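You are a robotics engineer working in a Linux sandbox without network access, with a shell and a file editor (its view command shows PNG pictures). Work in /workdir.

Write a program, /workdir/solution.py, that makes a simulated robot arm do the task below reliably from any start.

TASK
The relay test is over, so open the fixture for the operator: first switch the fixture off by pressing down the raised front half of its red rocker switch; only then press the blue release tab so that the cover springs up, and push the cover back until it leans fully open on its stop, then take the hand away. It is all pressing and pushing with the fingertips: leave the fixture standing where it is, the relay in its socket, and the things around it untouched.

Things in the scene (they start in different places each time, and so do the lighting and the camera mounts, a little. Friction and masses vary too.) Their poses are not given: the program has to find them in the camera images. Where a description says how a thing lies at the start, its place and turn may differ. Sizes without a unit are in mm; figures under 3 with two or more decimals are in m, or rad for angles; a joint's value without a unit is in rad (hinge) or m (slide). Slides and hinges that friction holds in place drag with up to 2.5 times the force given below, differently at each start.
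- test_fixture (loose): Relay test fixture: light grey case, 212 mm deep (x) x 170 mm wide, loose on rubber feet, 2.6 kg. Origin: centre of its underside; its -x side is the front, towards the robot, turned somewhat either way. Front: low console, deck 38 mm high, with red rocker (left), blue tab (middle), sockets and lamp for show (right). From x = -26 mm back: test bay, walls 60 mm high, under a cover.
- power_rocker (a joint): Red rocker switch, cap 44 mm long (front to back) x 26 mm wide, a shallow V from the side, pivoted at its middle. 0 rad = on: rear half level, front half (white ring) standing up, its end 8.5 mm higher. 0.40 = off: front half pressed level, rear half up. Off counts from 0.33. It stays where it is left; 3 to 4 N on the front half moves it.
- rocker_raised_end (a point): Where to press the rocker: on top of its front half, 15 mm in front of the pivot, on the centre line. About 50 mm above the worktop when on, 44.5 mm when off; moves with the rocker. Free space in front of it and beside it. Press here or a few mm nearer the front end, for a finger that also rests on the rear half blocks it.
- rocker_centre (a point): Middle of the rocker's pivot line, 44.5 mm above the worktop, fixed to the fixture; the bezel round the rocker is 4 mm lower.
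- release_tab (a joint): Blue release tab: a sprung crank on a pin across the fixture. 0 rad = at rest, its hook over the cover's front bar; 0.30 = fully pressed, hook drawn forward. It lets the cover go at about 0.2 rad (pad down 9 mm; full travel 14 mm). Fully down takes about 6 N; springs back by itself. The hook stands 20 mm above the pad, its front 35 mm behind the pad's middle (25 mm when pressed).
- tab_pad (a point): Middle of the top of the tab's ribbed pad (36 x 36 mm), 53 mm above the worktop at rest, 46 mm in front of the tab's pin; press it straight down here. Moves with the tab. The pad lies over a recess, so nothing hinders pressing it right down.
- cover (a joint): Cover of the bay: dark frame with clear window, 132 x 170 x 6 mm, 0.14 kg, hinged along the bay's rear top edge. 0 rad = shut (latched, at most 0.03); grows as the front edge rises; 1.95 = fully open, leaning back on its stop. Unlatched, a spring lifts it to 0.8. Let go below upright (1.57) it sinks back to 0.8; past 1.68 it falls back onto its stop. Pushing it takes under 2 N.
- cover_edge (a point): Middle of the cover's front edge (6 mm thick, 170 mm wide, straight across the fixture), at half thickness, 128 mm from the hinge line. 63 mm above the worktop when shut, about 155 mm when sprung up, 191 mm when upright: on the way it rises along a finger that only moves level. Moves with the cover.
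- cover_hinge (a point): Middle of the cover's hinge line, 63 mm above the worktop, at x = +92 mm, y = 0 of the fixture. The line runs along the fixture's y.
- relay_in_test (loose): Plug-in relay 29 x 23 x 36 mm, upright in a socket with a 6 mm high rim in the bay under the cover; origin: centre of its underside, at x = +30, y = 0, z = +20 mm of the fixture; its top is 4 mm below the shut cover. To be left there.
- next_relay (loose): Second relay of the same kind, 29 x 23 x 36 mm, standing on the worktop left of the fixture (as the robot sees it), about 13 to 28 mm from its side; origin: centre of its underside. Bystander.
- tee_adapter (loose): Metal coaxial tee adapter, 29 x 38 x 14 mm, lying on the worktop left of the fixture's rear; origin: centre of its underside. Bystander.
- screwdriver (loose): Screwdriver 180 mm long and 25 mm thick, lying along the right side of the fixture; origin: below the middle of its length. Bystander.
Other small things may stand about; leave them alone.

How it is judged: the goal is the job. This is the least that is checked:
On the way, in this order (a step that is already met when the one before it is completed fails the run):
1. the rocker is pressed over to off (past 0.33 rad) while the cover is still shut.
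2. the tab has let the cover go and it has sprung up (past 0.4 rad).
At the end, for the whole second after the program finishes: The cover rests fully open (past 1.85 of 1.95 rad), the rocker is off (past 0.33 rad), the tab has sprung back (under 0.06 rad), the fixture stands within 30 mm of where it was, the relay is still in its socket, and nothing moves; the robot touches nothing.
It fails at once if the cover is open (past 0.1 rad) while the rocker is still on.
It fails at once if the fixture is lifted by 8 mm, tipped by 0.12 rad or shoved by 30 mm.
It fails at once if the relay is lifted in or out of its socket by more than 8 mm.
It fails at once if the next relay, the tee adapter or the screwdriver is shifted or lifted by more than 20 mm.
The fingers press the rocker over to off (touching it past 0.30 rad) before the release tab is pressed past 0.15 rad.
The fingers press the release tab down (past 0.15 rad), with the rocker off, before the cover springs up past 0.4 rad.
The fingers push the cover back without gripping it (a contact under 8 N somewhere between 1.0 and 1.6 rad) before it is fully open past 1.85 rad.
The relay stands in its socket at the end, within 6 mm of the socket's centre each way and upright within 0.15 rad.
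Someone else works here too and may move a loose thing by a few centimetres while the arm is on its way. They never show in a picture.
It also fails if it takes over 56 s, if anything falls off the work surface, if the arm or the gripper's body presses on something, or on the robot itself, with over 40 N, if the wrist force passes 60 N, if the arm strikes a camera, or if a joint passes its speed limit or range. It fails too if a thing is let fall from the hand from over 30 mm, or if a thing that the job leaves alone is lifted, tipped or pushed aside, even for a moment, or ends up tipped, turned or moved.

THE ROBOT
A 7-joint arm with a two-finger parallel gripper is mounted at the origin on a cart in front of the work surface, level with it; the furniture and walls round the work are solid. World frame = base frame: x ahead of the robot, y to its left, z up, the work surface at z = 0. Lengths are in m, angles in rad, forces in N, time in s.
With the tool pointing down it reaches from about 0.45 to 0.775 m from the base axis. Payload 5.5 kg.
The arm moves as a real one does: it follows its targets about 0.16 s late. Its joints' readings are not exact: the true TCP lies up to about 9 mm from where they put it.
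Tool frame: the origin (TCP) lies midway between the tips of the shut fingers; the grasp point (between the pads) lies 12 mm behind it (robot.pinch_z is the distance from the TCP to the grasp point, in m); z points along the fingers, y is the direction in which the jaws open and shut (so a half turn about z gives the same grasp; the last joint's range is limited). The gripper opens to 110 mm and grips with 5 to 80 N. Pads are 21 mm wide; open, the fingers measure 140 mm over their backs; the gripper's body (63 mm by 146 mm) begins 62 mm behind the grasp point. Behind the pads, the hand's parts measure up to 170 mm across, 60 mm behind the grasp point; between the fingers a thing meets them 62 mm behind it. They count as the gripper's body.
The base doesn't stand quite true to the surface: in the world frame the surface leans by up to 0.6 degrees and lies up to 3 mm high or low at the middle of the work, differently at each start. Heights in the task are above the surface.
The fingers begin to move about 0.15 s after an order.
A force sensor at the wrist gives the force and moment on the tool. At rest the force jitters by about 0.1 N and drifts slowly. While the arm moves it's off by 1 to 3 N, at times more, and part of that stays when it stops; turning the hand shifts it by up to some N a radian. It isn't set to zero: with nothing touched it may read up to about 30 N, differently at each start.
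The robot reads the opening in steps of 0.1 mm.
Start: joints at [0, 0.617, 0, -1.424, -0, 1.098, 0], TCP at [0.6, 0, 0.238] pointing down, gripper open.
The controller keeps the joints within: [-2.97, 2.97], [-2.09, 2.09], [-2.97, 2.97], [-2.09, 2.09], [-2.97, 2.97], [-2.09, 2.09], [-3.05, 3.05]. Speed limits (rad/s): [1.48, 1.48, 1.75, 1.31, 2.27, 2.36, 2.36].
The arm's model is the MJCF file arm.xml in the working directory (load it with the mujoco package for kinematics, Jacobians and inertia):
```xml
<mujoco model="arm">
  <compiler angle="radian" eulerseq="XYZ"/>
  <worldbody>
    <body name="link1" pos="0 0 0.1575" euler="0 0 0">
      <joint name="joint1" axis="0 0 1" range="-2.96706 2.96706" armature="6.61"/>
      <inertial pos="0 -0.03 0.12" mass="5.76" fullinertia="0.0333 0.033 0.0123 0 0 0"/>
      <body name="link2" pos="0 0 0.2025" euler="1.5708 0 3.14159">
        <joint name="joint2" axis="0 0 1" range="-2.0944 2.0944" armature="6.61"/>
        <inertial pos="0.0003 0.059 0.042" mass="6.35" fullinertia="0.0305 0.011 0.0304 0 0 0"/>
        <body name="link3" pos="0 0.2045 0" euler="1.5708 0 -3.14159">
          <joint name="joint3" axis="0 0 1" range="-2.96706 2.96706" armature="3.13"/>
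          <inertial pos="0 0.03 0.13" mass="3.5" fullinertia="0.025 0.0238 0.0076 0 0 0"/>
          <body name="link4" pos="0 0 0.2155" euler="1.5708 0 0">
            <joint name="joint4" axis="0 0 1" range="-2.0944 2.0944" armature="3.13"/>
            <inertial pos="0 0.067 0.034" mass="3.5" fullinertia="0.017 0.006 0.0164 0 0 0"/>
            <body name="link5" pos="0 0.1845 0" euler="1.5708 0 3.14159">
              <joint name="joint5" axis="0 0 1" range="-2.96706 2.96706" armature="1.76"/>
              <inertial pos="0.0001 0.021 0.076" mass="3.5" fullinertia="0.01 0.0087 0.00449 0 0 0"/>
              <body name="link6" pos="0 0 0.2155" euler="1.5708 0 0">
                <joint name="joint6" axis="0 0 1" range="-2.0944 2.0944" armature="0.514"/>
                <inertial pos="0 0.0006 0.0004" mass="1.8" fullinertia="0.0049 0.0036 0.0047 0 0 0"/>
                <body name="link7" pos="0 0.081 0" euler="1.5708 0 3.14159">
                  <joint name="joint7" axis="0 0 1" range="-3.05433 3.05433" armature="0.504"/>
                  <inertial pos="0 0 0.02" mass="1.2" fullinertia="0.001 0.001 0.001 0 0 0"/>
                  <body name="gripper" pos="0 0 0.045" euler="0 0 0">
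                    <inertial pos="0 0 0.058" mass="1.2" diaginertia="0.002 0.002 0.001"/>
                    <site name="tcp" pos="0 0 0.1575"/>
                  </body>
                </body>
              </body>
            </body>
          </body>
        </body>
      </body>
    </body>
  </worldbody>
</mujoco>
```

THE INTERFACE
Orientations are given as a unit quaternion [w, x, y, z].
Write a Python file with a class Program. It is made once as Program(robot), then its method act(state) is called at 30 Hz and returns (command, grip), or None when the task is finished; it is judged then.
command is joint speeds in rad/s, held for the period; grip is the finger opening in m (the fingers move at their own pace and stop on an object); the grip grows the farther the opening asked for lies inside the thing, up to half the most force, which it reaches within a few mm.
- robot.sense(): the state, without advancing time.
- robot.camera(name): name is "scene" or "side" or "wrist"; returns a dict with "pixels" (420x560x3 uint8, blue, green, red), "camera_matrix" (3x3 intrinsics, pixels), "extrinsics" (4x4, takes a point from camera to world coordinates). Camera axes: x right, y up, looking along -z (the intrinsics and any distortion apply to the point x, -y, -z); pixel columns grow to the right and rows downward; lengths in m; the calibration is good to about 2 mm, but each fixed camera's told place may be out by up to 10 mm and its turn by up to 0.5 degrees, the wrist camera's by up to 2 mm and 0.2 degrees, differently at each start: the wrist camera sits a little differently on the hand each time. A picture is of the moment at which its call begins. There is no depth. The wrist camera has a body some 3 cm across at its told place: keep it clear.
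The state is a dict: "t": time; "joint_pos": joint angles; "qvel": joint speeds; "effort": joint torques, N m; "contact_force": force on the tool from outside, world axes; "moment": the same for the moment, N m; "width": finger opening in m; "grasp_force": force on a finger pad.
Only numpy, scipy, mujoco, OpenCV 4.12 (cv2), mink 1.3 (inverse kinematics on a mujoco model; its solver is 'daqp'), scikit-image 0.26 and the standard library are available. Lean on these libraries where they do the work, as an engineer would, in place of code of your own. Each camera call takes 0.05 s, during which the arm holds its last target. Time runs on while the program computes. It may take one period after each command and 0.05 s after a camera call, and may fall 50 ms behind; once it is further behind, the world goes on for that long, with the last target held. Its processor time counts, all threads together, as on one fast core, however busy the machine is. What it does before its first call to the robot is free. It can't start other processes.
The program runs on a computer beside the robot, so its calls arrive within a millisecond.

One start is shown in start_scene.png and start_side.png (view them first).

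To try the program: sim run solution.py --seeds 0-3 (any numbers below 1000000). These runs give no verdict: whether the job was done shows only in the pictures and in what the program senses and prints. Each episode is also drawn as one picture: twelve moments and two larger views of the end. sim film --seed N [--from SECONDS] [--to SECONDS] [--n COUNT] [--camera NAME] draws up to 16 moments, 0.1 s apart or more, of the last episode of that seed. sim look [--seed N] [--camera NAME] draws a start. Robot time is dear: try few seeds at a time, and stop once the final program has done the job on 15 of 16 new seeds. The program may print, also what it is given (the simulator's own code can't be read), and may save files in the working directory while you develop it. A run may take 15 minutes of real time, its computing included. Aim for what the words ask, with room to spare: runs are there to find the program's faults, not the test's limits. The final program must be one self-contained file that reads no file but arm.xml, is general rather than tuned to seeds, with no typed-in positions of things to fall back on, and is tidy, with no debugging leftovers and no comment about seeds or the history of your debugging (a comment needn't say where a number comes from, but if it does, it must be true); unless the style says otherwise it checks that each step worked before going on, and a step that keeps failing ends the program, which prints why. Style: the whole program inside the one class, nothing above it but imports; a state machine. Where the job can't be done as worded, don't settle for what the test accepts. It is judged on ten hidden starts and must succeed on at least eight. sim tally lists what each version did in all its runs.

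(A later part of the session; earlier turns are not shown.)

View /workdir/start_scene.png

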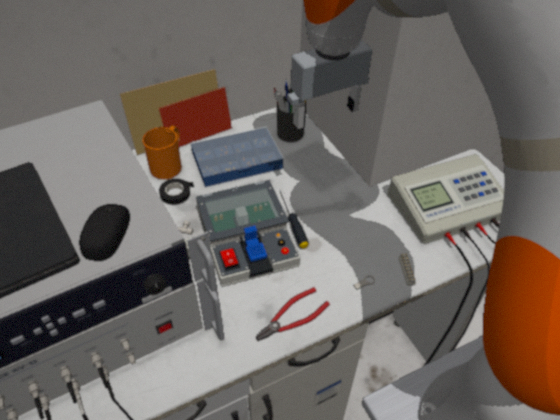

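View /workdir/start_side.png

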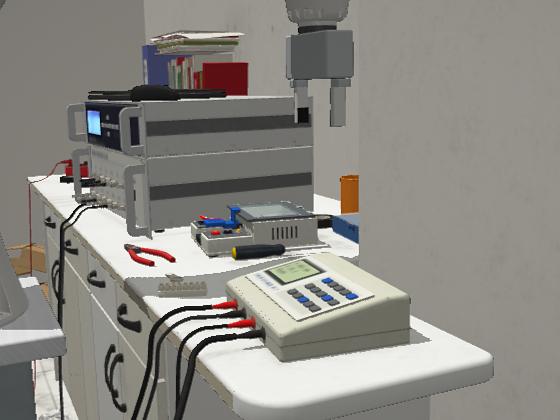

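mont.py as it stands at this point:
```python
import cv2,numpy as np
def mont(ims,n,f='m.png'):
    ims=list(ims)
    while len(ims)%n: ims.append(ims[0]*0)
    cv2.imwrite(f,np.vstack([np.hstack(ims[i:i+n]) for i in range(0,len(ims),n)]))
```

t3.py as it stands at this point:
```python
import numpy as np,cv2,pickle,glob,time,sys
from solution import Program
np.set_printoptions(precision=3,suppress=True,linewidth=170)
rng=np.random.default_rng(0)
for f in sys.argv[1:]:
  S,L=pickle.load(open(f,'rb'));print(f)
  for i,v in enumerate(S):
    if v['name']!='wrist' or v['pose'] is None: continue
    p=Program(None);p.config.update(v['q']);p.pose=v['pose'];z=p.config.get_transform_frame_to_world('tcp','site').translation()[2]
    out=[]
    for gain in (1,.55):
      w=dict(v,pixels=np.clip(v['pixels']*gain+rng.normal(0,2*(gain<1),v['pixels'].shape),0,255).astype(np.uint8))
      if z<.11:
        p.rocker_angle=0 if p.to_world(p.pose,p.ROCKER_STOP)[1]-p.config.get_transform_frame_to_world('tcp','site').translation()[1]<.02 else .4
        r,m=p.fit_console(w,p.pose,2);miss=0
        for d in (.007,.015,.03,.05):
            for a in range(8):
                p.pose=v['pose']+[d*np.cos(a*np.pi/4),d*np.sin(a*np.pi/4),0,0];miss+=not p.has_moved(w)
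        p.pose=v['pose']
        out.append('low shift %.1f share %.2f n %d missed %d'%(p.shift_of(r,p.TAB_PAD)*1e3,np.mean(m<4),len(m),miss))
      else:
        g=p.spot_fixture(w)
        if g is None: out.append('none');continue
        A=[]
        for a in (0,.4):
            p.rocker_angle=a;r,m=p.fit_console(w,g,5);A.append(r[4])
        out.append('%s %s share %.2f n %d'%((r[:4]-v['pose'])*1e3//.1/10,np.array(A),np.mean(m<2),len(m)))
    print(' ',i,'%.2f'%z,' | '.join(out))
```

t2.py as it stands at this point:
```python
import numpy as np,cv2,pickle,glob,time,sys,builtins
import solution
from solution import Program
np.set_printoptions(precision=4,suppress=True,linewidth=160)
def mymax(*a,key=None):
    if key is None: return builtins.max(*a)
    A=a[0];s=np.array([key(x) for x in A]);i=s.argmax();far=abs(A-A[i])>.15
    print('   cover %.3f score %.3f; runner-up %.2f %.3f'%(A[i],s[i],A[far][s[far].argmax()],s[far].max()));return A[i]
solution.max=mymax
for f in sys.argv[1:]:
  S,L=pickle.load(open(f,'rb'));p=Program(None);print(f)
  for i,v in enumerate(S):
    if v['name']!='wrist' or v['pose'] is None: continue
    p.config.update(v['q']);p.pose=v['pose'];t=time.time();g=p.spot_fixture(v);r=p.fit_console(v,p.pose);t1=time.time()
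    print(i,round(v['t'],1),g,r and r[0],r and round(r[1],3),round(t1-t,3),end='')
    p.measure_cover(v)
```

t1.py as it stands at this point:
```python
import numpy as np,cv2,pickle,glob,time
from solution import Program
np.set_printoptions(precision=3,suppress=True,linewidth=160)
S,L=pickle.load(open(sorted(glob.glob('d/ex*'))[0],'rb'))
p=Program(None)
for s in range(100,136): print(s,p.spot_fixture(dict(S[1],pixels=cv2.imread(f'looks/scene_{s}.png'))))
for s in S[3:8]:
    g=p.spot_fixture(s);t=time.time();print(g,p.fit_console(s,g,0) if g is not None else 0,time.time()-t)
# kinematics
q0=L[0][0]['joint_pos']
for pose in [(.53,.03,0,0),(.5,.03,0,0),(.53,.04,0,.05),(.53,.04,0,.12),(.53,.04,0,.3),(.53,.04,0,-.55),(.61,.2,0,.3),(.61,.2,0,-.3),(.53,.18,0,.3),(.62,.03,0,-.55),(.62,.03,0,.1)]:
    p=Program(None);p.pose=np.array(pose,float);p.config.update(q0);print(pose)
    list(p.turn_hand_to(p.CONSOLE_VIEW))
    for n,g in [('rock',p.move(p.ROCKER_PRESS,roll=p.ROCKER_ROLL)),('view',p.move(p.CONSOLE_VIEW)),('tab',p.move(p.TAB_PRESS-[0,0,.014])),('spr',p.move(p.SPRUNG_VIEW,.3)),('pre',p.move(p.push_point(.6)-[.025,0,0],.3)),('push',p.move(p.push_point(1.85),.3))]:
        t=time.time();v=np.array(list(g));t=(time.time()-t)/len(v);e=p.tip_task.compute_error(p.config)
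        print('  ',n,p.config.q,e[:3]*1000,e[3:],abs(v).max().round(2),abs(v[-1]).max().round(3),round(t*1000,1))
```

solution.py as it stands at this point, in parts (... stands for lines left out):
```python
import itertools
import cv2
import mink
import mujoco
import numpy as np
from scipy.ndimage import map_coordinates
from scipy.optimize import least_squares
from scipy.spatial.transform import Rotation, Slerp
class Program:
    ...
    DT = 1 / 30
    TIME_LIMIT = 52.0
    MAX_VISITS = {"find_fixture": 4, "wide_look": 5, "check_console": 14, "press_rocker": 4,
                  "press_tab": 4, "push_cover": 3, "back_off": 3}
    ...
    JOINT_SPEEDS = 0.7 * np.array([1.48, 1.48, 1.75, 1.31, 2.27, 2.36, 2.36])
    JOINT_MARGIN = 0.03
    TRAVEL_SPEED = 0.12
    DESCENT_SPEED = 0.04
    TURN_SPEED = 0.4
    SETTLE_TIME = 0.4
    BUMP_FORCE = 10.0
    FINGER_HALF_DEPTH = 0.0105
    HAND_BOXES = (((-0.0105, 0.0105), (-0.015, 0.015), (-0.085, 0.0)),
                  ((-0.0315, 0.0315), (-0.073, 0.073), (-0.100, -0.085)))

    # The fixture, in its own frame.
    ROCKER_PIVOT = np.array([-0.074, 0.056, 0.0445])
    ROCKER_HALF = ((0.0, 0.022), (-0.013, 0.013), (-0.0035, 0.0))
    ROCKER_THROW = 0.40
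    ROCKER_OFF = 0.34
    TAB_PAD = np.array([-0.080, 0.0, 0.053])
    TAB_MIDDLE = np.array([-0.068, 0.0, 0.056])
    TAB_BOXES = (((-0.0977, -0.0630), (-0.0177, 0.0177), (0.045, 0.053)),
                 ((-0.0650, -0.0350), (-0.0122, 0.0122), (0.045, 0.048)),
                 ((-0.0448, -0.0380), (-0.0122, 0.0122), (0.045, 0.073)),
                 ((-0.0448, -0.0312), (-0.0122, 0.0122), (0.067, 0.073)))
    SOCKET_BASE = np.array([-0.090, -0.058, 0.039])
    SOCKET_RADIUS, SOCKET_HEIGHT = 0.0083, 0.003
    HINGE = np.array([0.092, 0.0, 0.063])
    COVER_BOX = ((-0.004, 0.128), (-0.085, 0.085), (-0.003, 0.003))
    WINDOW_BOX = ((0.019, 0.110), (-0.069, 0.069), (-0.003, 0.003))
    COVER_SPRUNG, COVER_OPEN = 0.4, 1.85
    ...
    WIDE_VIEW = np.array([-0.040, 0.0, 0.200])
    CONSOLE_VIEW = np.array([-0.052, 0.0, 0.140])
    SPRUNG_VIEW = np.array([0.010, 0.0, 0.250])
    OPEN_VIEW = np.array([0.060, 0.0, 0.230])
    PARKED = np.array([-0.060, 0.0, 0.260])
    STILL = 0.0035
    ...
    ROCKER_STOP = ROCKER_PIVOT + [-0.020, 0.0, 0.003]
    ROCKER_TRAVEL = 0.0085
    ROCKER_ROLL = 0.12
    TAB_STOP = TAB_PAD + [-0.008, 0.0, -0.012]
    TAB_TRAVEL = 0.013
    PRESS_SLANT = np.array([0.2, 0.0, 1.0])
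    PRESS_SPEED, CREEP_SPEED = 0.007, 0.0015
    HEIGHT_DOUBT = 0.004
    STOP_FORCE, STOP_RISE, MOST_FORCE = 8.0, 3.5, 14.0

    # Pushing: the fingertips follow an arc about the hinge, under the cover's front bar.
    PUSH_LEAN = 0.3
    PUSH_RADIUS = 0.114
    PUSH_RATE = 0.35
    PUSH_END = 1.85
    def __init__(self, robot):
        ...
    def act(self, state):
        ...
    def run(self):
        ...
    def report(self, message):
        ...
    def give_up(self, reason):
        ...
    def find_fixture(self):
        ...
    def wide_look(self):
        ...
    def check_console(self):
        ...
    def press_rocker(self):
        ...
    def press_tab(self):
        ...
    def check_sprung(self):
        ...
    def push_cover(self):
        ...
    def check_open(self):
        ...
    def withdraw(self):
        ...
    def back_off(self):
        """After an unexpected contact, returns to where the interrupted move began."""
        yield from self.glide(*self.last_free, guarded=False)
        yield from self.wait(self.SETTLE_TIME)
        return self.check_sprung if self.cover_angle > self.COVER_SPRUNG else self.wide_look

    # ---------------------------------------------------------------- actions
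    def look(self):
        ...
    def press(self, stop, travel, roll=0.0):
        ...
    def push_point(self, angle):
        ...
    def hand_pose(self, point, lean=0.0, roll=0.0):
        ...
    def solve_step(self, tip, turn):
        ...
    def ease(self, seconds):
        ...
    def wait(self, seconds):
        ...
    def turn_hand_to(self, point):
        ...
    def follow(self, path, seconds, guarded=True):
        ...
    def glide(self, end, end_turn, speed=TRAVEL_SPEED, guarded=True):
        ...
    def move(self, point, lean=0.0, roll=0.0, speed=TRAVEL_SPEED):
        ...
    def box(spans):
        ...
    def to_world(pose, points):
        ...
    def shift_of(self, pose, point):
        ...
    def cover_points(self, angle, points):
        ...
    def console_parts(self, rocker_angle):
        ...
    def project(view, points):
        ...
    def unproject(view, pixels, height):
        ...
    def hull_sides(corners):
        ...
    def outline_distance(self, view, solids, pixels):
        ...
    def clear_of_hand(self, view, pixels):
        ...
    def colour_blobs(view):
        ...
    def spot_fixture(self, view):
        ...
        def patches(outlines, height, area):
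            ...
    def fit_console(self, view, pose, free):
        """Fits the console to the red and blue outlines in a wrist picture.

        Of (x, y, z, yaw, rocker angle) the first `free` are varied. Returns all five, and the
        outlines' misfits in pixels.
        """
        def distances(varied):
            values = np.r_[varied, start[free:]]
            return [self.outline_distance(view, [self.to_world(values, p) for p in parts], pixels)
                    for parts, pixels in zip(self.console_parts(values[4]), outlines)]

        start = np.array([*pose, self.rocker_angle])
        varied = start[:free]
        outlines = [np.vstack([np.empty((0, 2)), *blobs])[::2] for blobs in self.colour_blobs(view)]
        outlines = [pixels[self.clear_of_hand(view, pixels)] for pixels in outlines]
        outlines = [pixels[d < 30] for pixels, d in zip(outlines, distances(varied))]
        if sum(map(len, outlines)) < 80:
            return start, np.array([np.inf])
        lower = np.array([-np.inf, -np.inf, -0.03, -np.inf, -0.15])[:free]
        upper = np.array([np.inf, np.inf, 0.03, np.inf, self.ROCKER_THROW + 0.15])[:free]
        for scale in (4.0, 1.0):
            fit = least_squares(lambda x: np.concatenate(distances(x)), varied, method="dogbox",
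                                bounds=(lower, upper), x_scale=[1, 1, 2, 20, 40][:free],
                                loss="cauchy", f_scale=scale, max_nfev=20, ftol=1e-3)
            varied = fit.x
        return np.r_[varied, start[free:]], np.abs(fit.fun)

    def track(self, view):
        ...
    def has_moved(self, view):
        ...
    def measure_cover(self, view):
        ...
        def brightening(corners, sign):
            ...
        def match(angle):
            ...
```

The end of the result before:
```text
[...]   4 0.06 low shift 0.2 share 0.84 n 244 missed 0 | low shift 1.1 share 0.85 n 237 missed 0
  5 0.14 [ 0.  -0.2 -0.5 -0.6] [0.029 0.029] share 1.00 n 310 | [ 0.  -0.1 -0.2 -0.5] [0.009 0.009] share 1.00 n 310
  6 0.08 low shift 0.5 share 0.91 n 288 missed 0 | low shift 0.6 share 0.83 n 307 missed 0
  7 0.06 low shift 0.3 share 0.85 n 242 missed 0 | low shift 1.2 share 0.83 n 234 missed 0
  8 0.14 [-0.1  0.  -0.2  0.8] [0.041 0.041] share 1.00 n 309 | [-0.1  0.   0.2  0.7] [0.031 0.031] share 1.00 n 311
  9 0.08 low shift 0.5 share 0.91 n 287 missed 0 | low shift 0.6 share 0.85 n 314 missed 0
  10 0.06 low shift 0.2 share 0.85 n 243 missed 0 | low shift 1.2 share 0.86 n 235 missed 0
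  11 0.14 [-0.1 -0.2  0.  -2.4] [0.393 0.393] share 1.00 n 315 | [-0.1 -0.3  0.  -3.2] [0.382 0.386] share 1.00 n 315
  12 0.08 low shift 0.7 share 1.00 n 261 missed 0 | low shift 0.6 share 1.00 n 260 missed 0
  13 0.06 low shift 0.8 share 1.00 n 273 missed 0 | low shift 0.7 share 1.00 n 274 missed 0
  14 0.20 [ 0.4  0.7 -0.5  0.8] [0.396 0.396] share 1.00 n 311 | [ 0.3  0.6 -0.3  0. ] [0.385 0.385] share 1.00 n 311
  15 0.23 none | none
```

```bash
cd /workdir; sed -i 's/miss+=not p.has_moved(w)/k=not p.has_moved(w);miss+=k;k and print("MISS",d,a)/' t3.py; python3 t3.py d/r_*.pkl | grep MISS; mkdir -p old; mv d/r_* old/
cat >> devtail.py <<'E'
    def track(s, v):
        r=Base.track(s, v); print('   t=%.1f shift'%s.sensed['t'], None if r is None else round(r*1000,1), s.pose); return r
E
cat solution.py devtail.py > dev.py; sim run dev.py --seeds 1,2,3,128,131,133
```

```text
MISS 0.05 3
MISS 0.03 2
MISS 0.03 2
MISS 0.05 3
MISS 0.05 3
seed 1: ran (35.27 s)
  peaks (forces smoothed over 0.04 s; joint_speed as a share of its limit): {'wrist_N': 10.87, 'joint_speed': 0.7}
  printed:
       t=3.1 shift 9.1 [ 0.5481  0.1508 -0.0023 -0.1414]
       t=4.3 shift 0.6 [ 0.5479  0.1503 -0.0023 -0.1402]
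    4.3 s: rocker at -0.02 rad
    11.4 s: pressed to -0.3 mm of the expected stop, with 10 N
       t=13.8 shift 0.4 [ 0.5481  0.1499 -0.0023 -0.1444]
    13.8 s: rocker at 0.37 rad
    21.1 s: pressed to -0.0 mm of the expected stop, with 9 N
       t=24.4 shift 1.2 [ 0.5482  0.1512 -0.0024 -0.1431]
    24.4 s: cover at 0.79 rad
    31.9 s: cover at 1.95 rad
    34.0 s: done: fixture off, cover open, hand away
    d/r_17992167228.pkl
seed 2: ran (35.27 s)
  peaks (forces smoothed over 0.04 s; joint_speed as a share of its limit): {'wrist_N': 9.74, 'joint_speed': 0.7}
  printed:
       t=3.2 shift 8.4 [ 0.566   0.0536 -0.0038 -0.2389]
       t=4.4 shift 0.7 [ 0.566   0.0528 -0.0036 -0.2398]
    4.4 s: rocker at 0.02 rad
    11.3 s: pressed to -0.0 mm of the expected stop, with 9 N
       t=13.7 shift 0.2 [ 0.5661  0.0528 -0.0035 -0.2408]
    13.7 s: rocker at 0.39 rad
    21.1 s: pressed to -0.2 mm of the expected stop, with 8 N
       t=24.4 shift 1.4 [ 0.5666  0.0543 -0.0024 -0.2388]
    24.4 s: cover at 0.78 rad
    31.9 s: cover at 1.95 rad
    34.0 s: done: fixture off, cover open, hand away
    d/r_17992167199.pkl
seed 3: ran (36.93 s, 0.16 s of it while the program computed)
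  peaks (forces smoothed over 0.04 s; joint_speed as a share of its limit): {'wrist_N': 9.42, 'joint_speed': 0.7}
  printed:
       t=3.4 shift 5.7 [ 0.5418  0.0588 -0.0056  0.2454]
       t=4.6 shift 0.5 [ 0.5418  0.0583 -0.0054  0.2453]
    4.6 s: rocker at 0.04 rad
    12.2 s: pressed to -1.1 mm of the expected stop, with 9 N
       t=14.6 shift 0.2 [ 0.5419  0.0582 -0.0054  0.243 ]
    14.6 s: rocker at 0.41 rad
    22.6 s: pressed to -1.1 mm of the expected stop, with 9 N
       t=25.9 shift 1.0 [ 0.5418  0.0594 -0.0057  0.2454]
    25.9 s: cover at 0.79 rad
    33.5 s: cover at 1.93 rad
    35.6 s: done: fixture off, cover open, hand away
    d/r_17992167220.pkl
seed 128: ran (35.87 s, 0.2 s of it while the program computed)
  peaks (forces smoothed over 0.04 s; joint_speed as a share of its limit): {'wrist_N': 9.58, 'joint_speed': 0.7}
  printed:
       t=3.4 shift 4.2 [ 0.5861  0.0112 -0.0052  0.1565]
       t=4.6 shift 0.5 [ 0.5861  0.0106 -0.004   0.1553]
    4.6 s: rocker at -0.00 rad
    11.4 s: pressed to +0.1 mm of the expected stop, with 9 N
       t=13.8 shift 0.3 [ 0.5862  0.0106 -0.0039  0.1533]
    13.8 s: rocker at 0.37 rad
    21.5 s: pressed to -0.7 mm of the expected stop, with 8 N
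       t=24.8 shift 1.2 [ 0.5861  0.0122 -0.0041  0.1587]
    24.8 s: cover at 0.79 rad
    32.3 s: cover at 1.92 rad
    34.5 s: done: fixture off, cover open, hand away
    d/r_17992167224.pkl
seed 131: ran (34.83 s, 0.12 s of it while the program computed)
  peaks (forces smoothed over 0.04 s; joint_speed as a share of its limit): {'wrist_N': 9.32, 'joint_speed': 0.7}
  printed:
       t=3.4 shift 8.5 [ 0.5821  0.1854 -0.0042  0.1949]
       t=4.7 shift 0.5 [ 0.5823  0.1849 -0.0044  0.1937]
    4.7 s: rocker at 0.02 rad
    11.0 s: pressed to +0.8 mm of the expected stop, with 8 N
       t=13.3 shift 0.3 [ 0.5825  0.1847 -0.0042  0.1914]
    13.3 s: rocker at 0.39 rad
    20.5 s: pressed to +0.2 mm of the expected stop, with 8 N
       t=23.8 shift 1.1 [ 0.582   0.1859 -0.0036  0.1937]
    23.8 s: cover at 0.78 rad
    31.4 s: cover at 1.95 rad
    33.5 s: done: fixture off, cover open, hand away
    d/r_17992167620.pkl
seed 133: ran (37.06 s, 0.09 s of it while the program computed)
  peaks (forces smoothed over 0.04 s; joint_speed as a share of its limit): {'wrist_N': 9.91, 'joint_speed': 0.7}
  printed:
       t=3.1 shift 19.6 [ 0.4998  0.0518 -0.0017 -0.3366]
       t=4.3 shift 0.7 [ 0.4998  0.0511 -0.0023 -0.3363]
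    4.3 s: rocker at 0.02 rad
    11.9 s: pressed to -1.0 mm of the expected stop, with 9 N
       t=14.3 shift 0.2 [ 0.4999  0.0508 -0.0022 -0.3381]
    14.3 s: rocker at 0.39 rad
    22.7 s: pressed to -1.8 mm of the expected stop, with 9 N
       t=26.1 shift 1.5 [ 0.4999  0.0521 -0.0013 -0.3405]
    26.1 s: cover at 0.78 rad
    33.6 s: cover at 1.92 rad
    35.8 s: done: fixture off, cover open, hand away
    d/r_17992167668.pkl
seed 1 drawn, picture: /workdir/pics/film_11_1.png
seed 2 drawn, picture: /workdir/pics/film_11_2.png
seed 3 drawn, picture: /workdir/pics/film_11_3.png
seed 128 drawn, picture: /workdir/pics/film_11_128.png
seed 131 drawn, picture: /workdir/pics/film_11_131.png
seed 133 drawn, picture: /workdir/pics/film_11_133.png
6 run
```

```bash
cd /workdir; python3 - <<'E'
s=open('solution.py').read()
a=s.index("        outlines = [np.vstack([np.empty((0, 2)), *blobs])");b=s.index("        if sum(map(len, outlines))")
s=s[:a]+'''        outlines = []
        for parts, blobs in zip(self.console_parts(self.rocker_angle), self.colour_blobs(view)):
            solids = [self.to_world(pose, part) for part in parts]
            near = [blob for blob in blobs if self.outline_distance(view, solids, blob).min() < 8]
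            pixels = np.vstack([np.empty((0, 2)), *near])[::2]
            outlines.append(pixels[self.clear_of_hand(view, pixels)])
'''+s[b:]
s=s.replace("        varied = start[:free]\n","").replace("        for scale in (4.0, 1.0):","        varied = start[:free]\n        for scale in (4.0, 1.0):")
open('solution.py','w').write(s)
E
python3 t3.py d/r_*.pkl old/*.pkl > t3.out; grep -c MISS t3.out; grep MISS t3.out; head -64 t3.out; python3 t2.py d/r_*.pkl 2>&1 | tail -1
python3 - <<'E'
import pickle,cv2,glob,numpy as np,solution,builtins
from mont import *
def mymax(*a,key=None):
    if key is None: return builtins.max(*a)
    A=a[0];s=np.array([key(x) for x in A]);i=s.argmax();far=abs(A-A[i])>.15
    print('   cover %.3f score %.3f; runner-up %.2f %.3f'%(A[i],s[i],A[far][s[far].argmax()],s[far].max()));return A[i]
solution.max=mymax
ims=[]
for f in sorted(glob.glob('d/r_*')):
    S,L=pickle.load(open(f,'rb'));ims+=[S[-2]['pixels'],S[-1]['pixels']]
    p=solution.Program(None);p.pose=S[-1]['pose']
    for v in S[-2:]: p.config.update(v['q']);p.measure_cover(v)
    t=np.array([l[0]['t'] for l in L]);F=np.array([l[0]['contact_force'] for l in L]);k=(t>S[-2]['t'])&(t<S[-1]['t'])
    print(f,np.linalg.norm(F[k]-F[k][0],axis=1)[::9].round(1), np.linalg.norm(F[k]-F[k][0],axis=1).max().round(1))
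mont(ims,4)
E
```

View /workdir/m.png

```text
0
d/r_17992167199.pkl
  1 0.20 [  4.5  -7.4  -3.9 -12.5] [-0.002 -0.002] share 1.00 n 270 | [  4.6  -7.3  -3.9 -12.4] [-0.01 -0.01] share 1.00 n 269
  2 0.14 [ 0.  -0.8  0.2 -0.9] [0.017 0.017] share 1.00 n 308 | [ 0.1 -0.7  0.3  0.1] [0.017 0.017] share 1.00 n 308
  3 0.08 low shift 0.6 share 1.00 n 264 missed 0 | low shift 0.4 share 1.00 n 265 missed 0
  4 0.06 low shift 0.5 share 0.96 n 208 missed 0 | low shift 0.5 share 0.96 n 210 missed 0
  5 0.14 [ 0.1 -0.1  0.  -1. ] [0.393 0.393] share 1.00 n 315 | [ 0.1 -0.1  0.1 -1.6] [0.383 0.383] share 1.00 n 315
  6 0.08 low shift 0.7 share 1.00 n 260 missed 0 | low shift 0.6 share 1.00 n 258 missed 0
  7 0.06 low shift 0.9 share 1.00 n 275 missed 0 | low shift 0.8 share 1.00 n 274 missed 0
  8 0.25 [0.4 1.5 1.1 1.9] [0.454 0.454] share 1.00 n 249 | [0.4 1.5 1.3 2.2] [0.459 0.454] share 1.00 n 248
  9 0.23 none | none
d/r_17992167220.pkl
  1 0.20 [ -4.8  -4.4  -5.7 -34.8] [0.02 0.02] share 1.00 n 271 | [ -4.9  -4.3  -5.7 -34.6] [0.002 0.002] share 1.00 n 272
  2 0.13 [ 0.  -0.5  0.2 -0.2] [0.041 0.041] share 1.00 n 309 | [ 0.1 -0.6  0.1 -1.8] [0.017 0.017] share 1.00 n 311
  3 0.08 low shift 0.7 share 1.00 n 273 missed 0 | low shift 0.7 share 1.00 n 274 missed 0
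  4 0.06 low shift 0.5 share 0.98 n 202 missed 0 | low shift 0.5 share 0.98 n 202 missed 0
  5 0.13 [ 0.  -0.1  0.  -2.4] [0.405 0.405] share 1.00 n 315 | [ 0.  -0.1  0.1 -3. ] [0.404 0.404] share 1.00 n 316
  6 0.08 low shift 0.6 share 1.00 n 261 missed 0 | low shift 0.6 share 1.00 n 262 missed 0
  7 0.05 low shift 0.7 share 1.00 n 275 missed 0 | low shift 0.7 share 1.00 n 276 missed 0
  8 0.24 [-0.1  1.1 -0.4  2.4] [0.357 0.357] share 1.00 n 250 | [ 0.   0.9 -0.2 -1.7] [0.439 0.439] share 1.00 n 250
  9 0.22 none | none
d/r_17992167224.pkl
  1 0.20 [  2.9  -3.8  -5.3 -27.8] [-0.05 -0.05] share 0.99 n 269 | [  2.9  -3.8  -5.  -27.6] [-0.051 -0.051] share 1.00 n 269
  2 0.13 [-0.1 -0.6  1.2 -1.3] [-0.005 -0.005] share 1.00 n 308 | [-0.1 -0.6  1.1 -1.3] [0.001 0.001] share 1.00 n 309
  3 0.08 low shift 0.5 share 0.92 n 296 missed 0 | low shift 0.5 share 0.92 n 295 missed 0
  4 0.06 low shift 0.4 share 0.86 n 225 missed 0 | low shift 0.3 share 0.86 n 226 missed 0
  5 0.14 [ 0.1 -0.1  0.  -2.1] [0.368 0.368] share 1.00 n 314 | [ 0.1 -0.1  0.  -2.5] [0.383 0.383] share 1.00 n 315
  6 0.08 low shift 0.7 share 1.00 n 260 missed 0 | low shift 0.6 share 1.00 n 260 missed 0
  7 0.06 low shift 0.8 share 1.00 n 274 missed 0 | low shift 0.7 share 1.00 n 274 missed 0
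  8 0.25 [-0.1  1.5 -0.1  4.9] [0.436 0.436] share 1.00 n 247 | [-0.1  1.5  0.1  3.7] [0.442 0.442] share 1.00 n 250
  9 0.23 none | none
d/r_17992167228.pkl
  1 0.20 [ -9.3  -0.7  -2.3 -21. ] [-0.008 -0.008] share 1.00 n 275 | [ -9.3  -0.7  -1.8 -20.5] [-0.004 -0.004] share 1.00 n 274
  2 0.14 [-0.2 -0.5 -0.1  1.2] [-0.02 -0.02] share 1.00 n 308 | [-0.2 -0.5  0.3  1.6] [-0.016 -0.016] share 0.99 n 309
  3 0.08 low shift 0.4 share 1.00 n 261 missed 0 | low shift 0.3 share 1.00 n 261 missed 0
  4 0.06 low shift 0.2 share 0.96 n 207 missed 0 | low shift 0.2 share 0.96 n 207 missed 0
  5 0.14 [ 0.1 -0.5 -0.1 -4.3] [0.368 0.368] share 1.00 n 315 | [ 0.1 -0.4  0.2 -3.8] [0.37 0.37] share 1.00 n 316
  6 0.08 low shift 0.7 share 1.00 n 260 missed 0 | low shift 0.6 share 1.00 n 266 missed 0
  7 0.06 low shift 0.9 share 1.00 n 275 missed 0 | low shift 0.8 share 1.00 n 278 missed 0
  8 0.25 [ 0.1  1.2 -0.1  1.7] [0.407 0.407] share 1.00 n 249 | [0.1 1.3 0.2 1.7] [0.435 0.435] share 1.00 n 249
  9 0.23 none | none
d/r_17992167620.pkl
  1 0.20 [ -6.5  -6.8  -4.3 -17.1] [0.011 0.011] share 1.00 n 273 | [ -6.4  -6.8  -4.  -17. ] [0.008 0.008] share 1.00 n 273
  2 0.14 [ 0.2 -0.6 -0.3 -1.2] [0.019 0.019] share 1.00 n 308 | [ 0.2 -0.5 -0.2 -1.1] [0.016 0.016] share 1.00 n 312
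  3 0.08 low shift 0.3 share 0.92 n 287 missed 0 | low shift 0.3 share 0.91 n 286 missed 0
  4 0.06 low shift 0.3 share 0.86 n 228 missed 0 | low shift 0.4 share 0.85 n 226 missed 0
  5 0.14 [ 0.1 -0.2  0.2 -2.3] [0.386 0.386] share 1.00 n 314 | [ 0.1 -0.2  0.3 -2.5] [0.379 0.379] share 1.00 n 318
  6 0.08 low shift 0.6 share 1.00 n 260 missed 0 | low shift 0.6 share 1.00 n 259 missed 0
  7 0.06 low shift 0.9 share 1.00 n 276 missed 0 | low shift 0.8 share 1.00 n 273 missed 0
  8 0.25 [-0.6  1.1  0.5  2.2] [0.365 0.365] share 1.00 n 251 | [-0.5  1.2  1.   2.7] [0.378 0.382] share 1.00 n 252
  9 0.23 none | none
d/r_17992167668.pkl
  1 0.20 [-19.9   0.7  -1.8 -10.3] [0.041 0.041] share 1.00 n 281 | [-19.8   0.6  -2.  -11.3] [0.007 0.007] share 1.00 n 280
  2 0.14 [ 0.  -0.8 -0.6  0.2] [0.021 0.021] share 1.00 n 308 | [ 0.  -0.8 -0.7  0.2] [0.021 0.021] share 1.00 n 308
  3 0.08 low shift 0.4 share 0.91 n 288 missed 0 | low shift 0.5 share 0.91 n 290 missed 0
  4 0.06 low shift 0.3 share 0.85 n 237 missed 0 | low shift 0.6 share 0.85 n 237 missed 0
  5 0.14 [ 0.  -0.3  0.1 -1.8] [0.39 0.39] share 1.00 n 315 | [ 0.  -0.4 -0.1 -3.3] [0.389 0.39 ] share 1.00 n 315
  6 0.08 low shift 0.7 share 1.00 n 259 missed 0 | low shift 0.7 share 1.00 n 257 missed 0
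  7 0.06 low shift 1.0 share 1.00 n 273 missed 0 | low shift 1.0 share 1.00 n 272 missed 0
  8 0.25 [ 0.   1.3  0.8 -2.4] [0.452 0.452] share 1.00 n 251 | [ 0.   1.3  1.1 -2. ] [0.456 0.456] share 1.00 n 250
  9 0.23 none | none
old/r_17992161080.pkl
  1 0.17 [-1.6 10.   0.7 -2.1] [-0.003 -0.003] share 1.00 n 310 | [-1.6 10.   0.8 -3.7] [-0.019 -0.019] share 1.00 n 309
  2 0.14 [-0.8  0.6  0.  10.3] [0.017 0.017] share 1.00 n 317 | [-0.8  0.7  0.2 10.5] [0.006 0.006] share 1.00 n 317
  3 0.07 low shift 0.9 share 1.00 n 207 missed 0 | low shift 0.8 share 1.00 n 207 missed 0
TypeError: Program.fit_console() missing 1 required positional argument: 'free'
   cover 0.780 score 0.225; runner-up 1.08 0.112
   cover 1.950 score 0.265; runner-up 1.80 0.146
d/r_17992167199.pkl [0.  0.5 1.9 3.2 1.  1.2 1.4 1.2 0.7 1.2 1.9 1.7 2.1 0.9 0.8 0.8 0.4 0.8
 1.1 0.6 0.6 1.1 1.7 1.9 0.2] 3.2
   cover 0.795 score 0.249; runner-up 1.09 0.092
   cover 1.935 score 0.286; runner-up 1.77 0.169
d/r_17992167220.pkl [0.  2.6 1.1 2.  2.1 1.  1.5 1.6 0.4 0.6 0.5 1.  0.5 0.7 1.5 1.3 1.2 0.7
 0.5 0.2 0.4 1.5 2.4 1.9 0.3] 3.0
   cover 0.795 score 0.264; runner-up 1.08 0.107
   cover 1.920 score 0.219; runner-up 1.12 0.147
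d/r_17992167224.pkl [0.  1.8 1.9 0.7 1.  1.  1.7 1.9 0.7 0.7 1.2 1.1 1.1 1.  0.8 0.3 1.9 0.7
 1.1 1.2 1.1 2.2 1.6 1.3 0.9] 3.2
   cover 0.795 score 0.241; runner-up 1.41 0.092
   cover 1.950 score 0.301; runner-up 1.80 0.167
d/r_17992167228.pkl [0.  1.5 2.  2.1 1.9 2.2 1.5 1.5 1.2 1.6 1.5 2.1 1.1 1.9 1.4 1.3 1.7 1.
 0.9 1.5 1.1 1.9 1.5 2.5 1.3] 2.8
   cover 0.780 score 0.227; runner-up 1.08 0.079
   cover 1.950 score 0.287; runner-up 1.11 0.161
d/r_17992167620.pkl [0.  1.  2.4 0.2 1.3 0.5 1.2 0.5 0.5 1.2 1.1 1.  1.7 1.5 1.1 1.  0.2 0.9
 0.2 0.5 0.3 0.9 1.2 1.8 0.5] 2.8
   cover 0.780 score 0.259; runner-up 1.08 0.103
   cover 1.920 score 0.260; runner-up 1.75 0.142
d/r_17992167668.pkl [0.  0.9 2.  2.  1.1 1.4 0.8 0.9 1.  1.5 1.1 1.3 0.9 2.2 1.2 0.8 1.5 2.2
 1.7 1.1 1.1 1.7 1.6 0.9 1. ] 3.1
```

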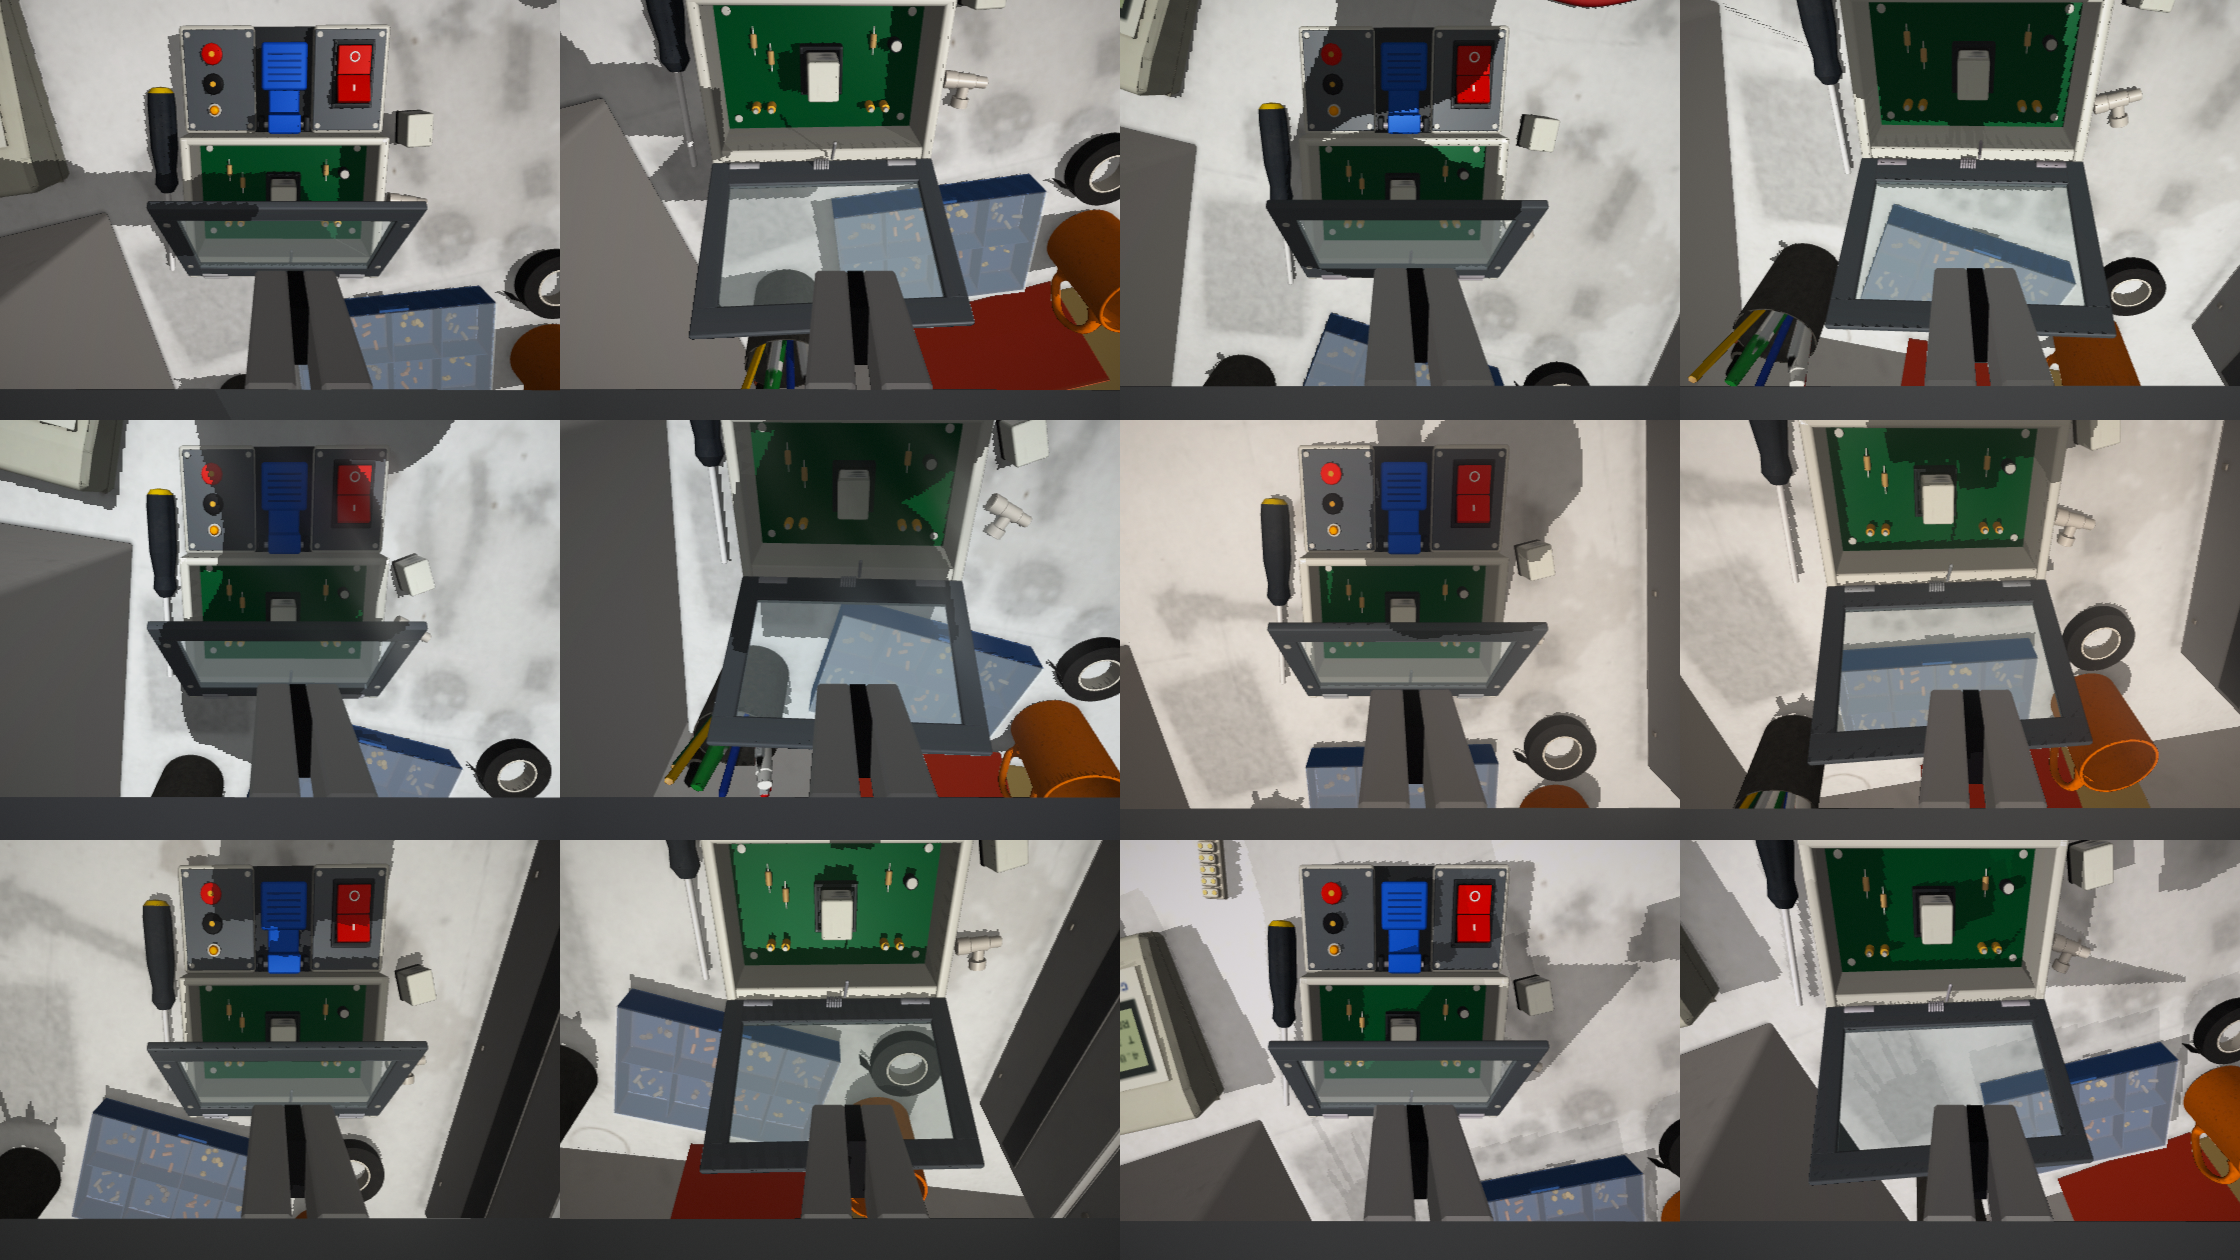

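```bash
cd /workdir; python3 - <<'E'
s=open('solution.py').read()
def rep(a,b):
    global s
    assert s.count(a)==1,a
    s=s.replace(a,b)
rep("(-0.100, -0.085)","(-0.100, -0.080)");rep("(-0.085, 0.0))","(-0.080, 0.0))")
rep("8.0, 3.5, 14.0","8.0, 3.5, 16.0")
rep('''        yield from self.glide(*self.last_free, guarded=False)
        yield from self.wait(self.SETTLE_TIME)
''','''        yield from self.glide(*self.last_free, guarded=False)
        yield from self.wait(self.SETTLE_TIME)
        if self.target[0][2] < self.CONSOLE_VIEW[2]:
            yield from self.move(self.CONSOLE_VIEW)
''')
open('solution.py','w').write(s)
E
cat > t4.py <<'E'
import numpy as np,cv2,pickle,glob
from solution import Program
np.set_printoptions(precision=2,suppress=True,linewidth=200)
S0,_=pickle.load(open(sorted(glob.glob('d/ex*'))[0],'rb'));p=Program(None)
def haze(im,h): return np.clip(im*(1-h/255)+h,0,255).astype(np.uint8)
for h in (0,15,30,45):
    bad=[]
    for s in range(100,136):
        im=cv2.imread(f'looks/scene_{s}.png');a=p.spot_fixture(dict(S0[1],pixels=im));b=p.spot_fixture(dict(S0[1],pixels=haze(im,h)))
        if b is None or abs(a-b)[:2].max()>.015 or not(.44<b[0]<.6 and -.02<b[1]<.2): bad.append((s,b))
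    print('scene',h,bad)
    A=[];n=0;mv=0
    for f in sorted(glob.glob('d/r_*')+glob.glob('old/r_*'))[:9]:
        S,L=pickle.load(open(f,'rb'))
        for v in S[2:-1]:
            if v['name']!='wrist':continue
            p.config.update(v['q']);p.pose=v['pose'];p.sensed={'t':0};p.report=lambda m:0;z=p.config.get_transform_frame_to_world('tcp','site').translation()[2];w=dict(v,pixels=haze(v['pixels'],h))
            if z<.11: mv+=p.has_moved(w)
            elif z<.15:
                r=p.track(w);A.append(np.nan if r is None else p.rocker_angle)
    print('  wrist false moves',mv,np.array(A))
E
python3 t4.py
```

```text
scene 0 []
  wrist false moves 0 [ 0.02  0.39  0.04  0.41 -0.    0.37 -0.02  0.37  0.02  0.39  0.02  0.39  0.02  0.4   0.4   0.    0.39  0.03  0.4 ]
scene 15 [(105, array([ 0.54,  0.18,  0.  , -0.33])), (125, array([ 0.53,  0.04,  0.  , -0.81])), (130, None)]
  wrist false moves 0 [ 0.02  0.39  0.    0.41 -0.03  0.33 -0.02  0.37  0.02  0.37  0.02  0.39  0.02  0.37  0.39 -0.    0.41  0.03  0.4 ]
scene 30 [(105, array([ 0.54,  0.18,  0.  , -0.35])), (125, array([ 0.53,  0.04,  0.  , -0.82])), (130, None)]
  wrist false moves 0 [ 0.01  0.38  0.    0.41 -0.05  0.28 -0.01  0.35  0.01  0.36  0.02  0.39  0.02  0.37  0.39 -0.01  0.39  0.03  0.39]
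scene 45 [(105, array([ 0.54,  0.18,  0.  , -0.33])), (111, None), (112, None), (115, array([ 0.52, -0.01,  0.  , -0.14])), (117, None), (118, array([ 0.53,  0.06,  0.  , -0.46])), (125, array([ 0.53,  0.04,  0.  , -0.82])), (126, None), (127, None), (128, None), (130, None), (135, None)]
  wrist false moves 8 [-0.01  0.37 -0.01   nan   nan   nan -0.02  0.35   nan  0.35  0.    0.36 -0.    0.37  0.38 -0.02  0.37  0.02  0.34]
```

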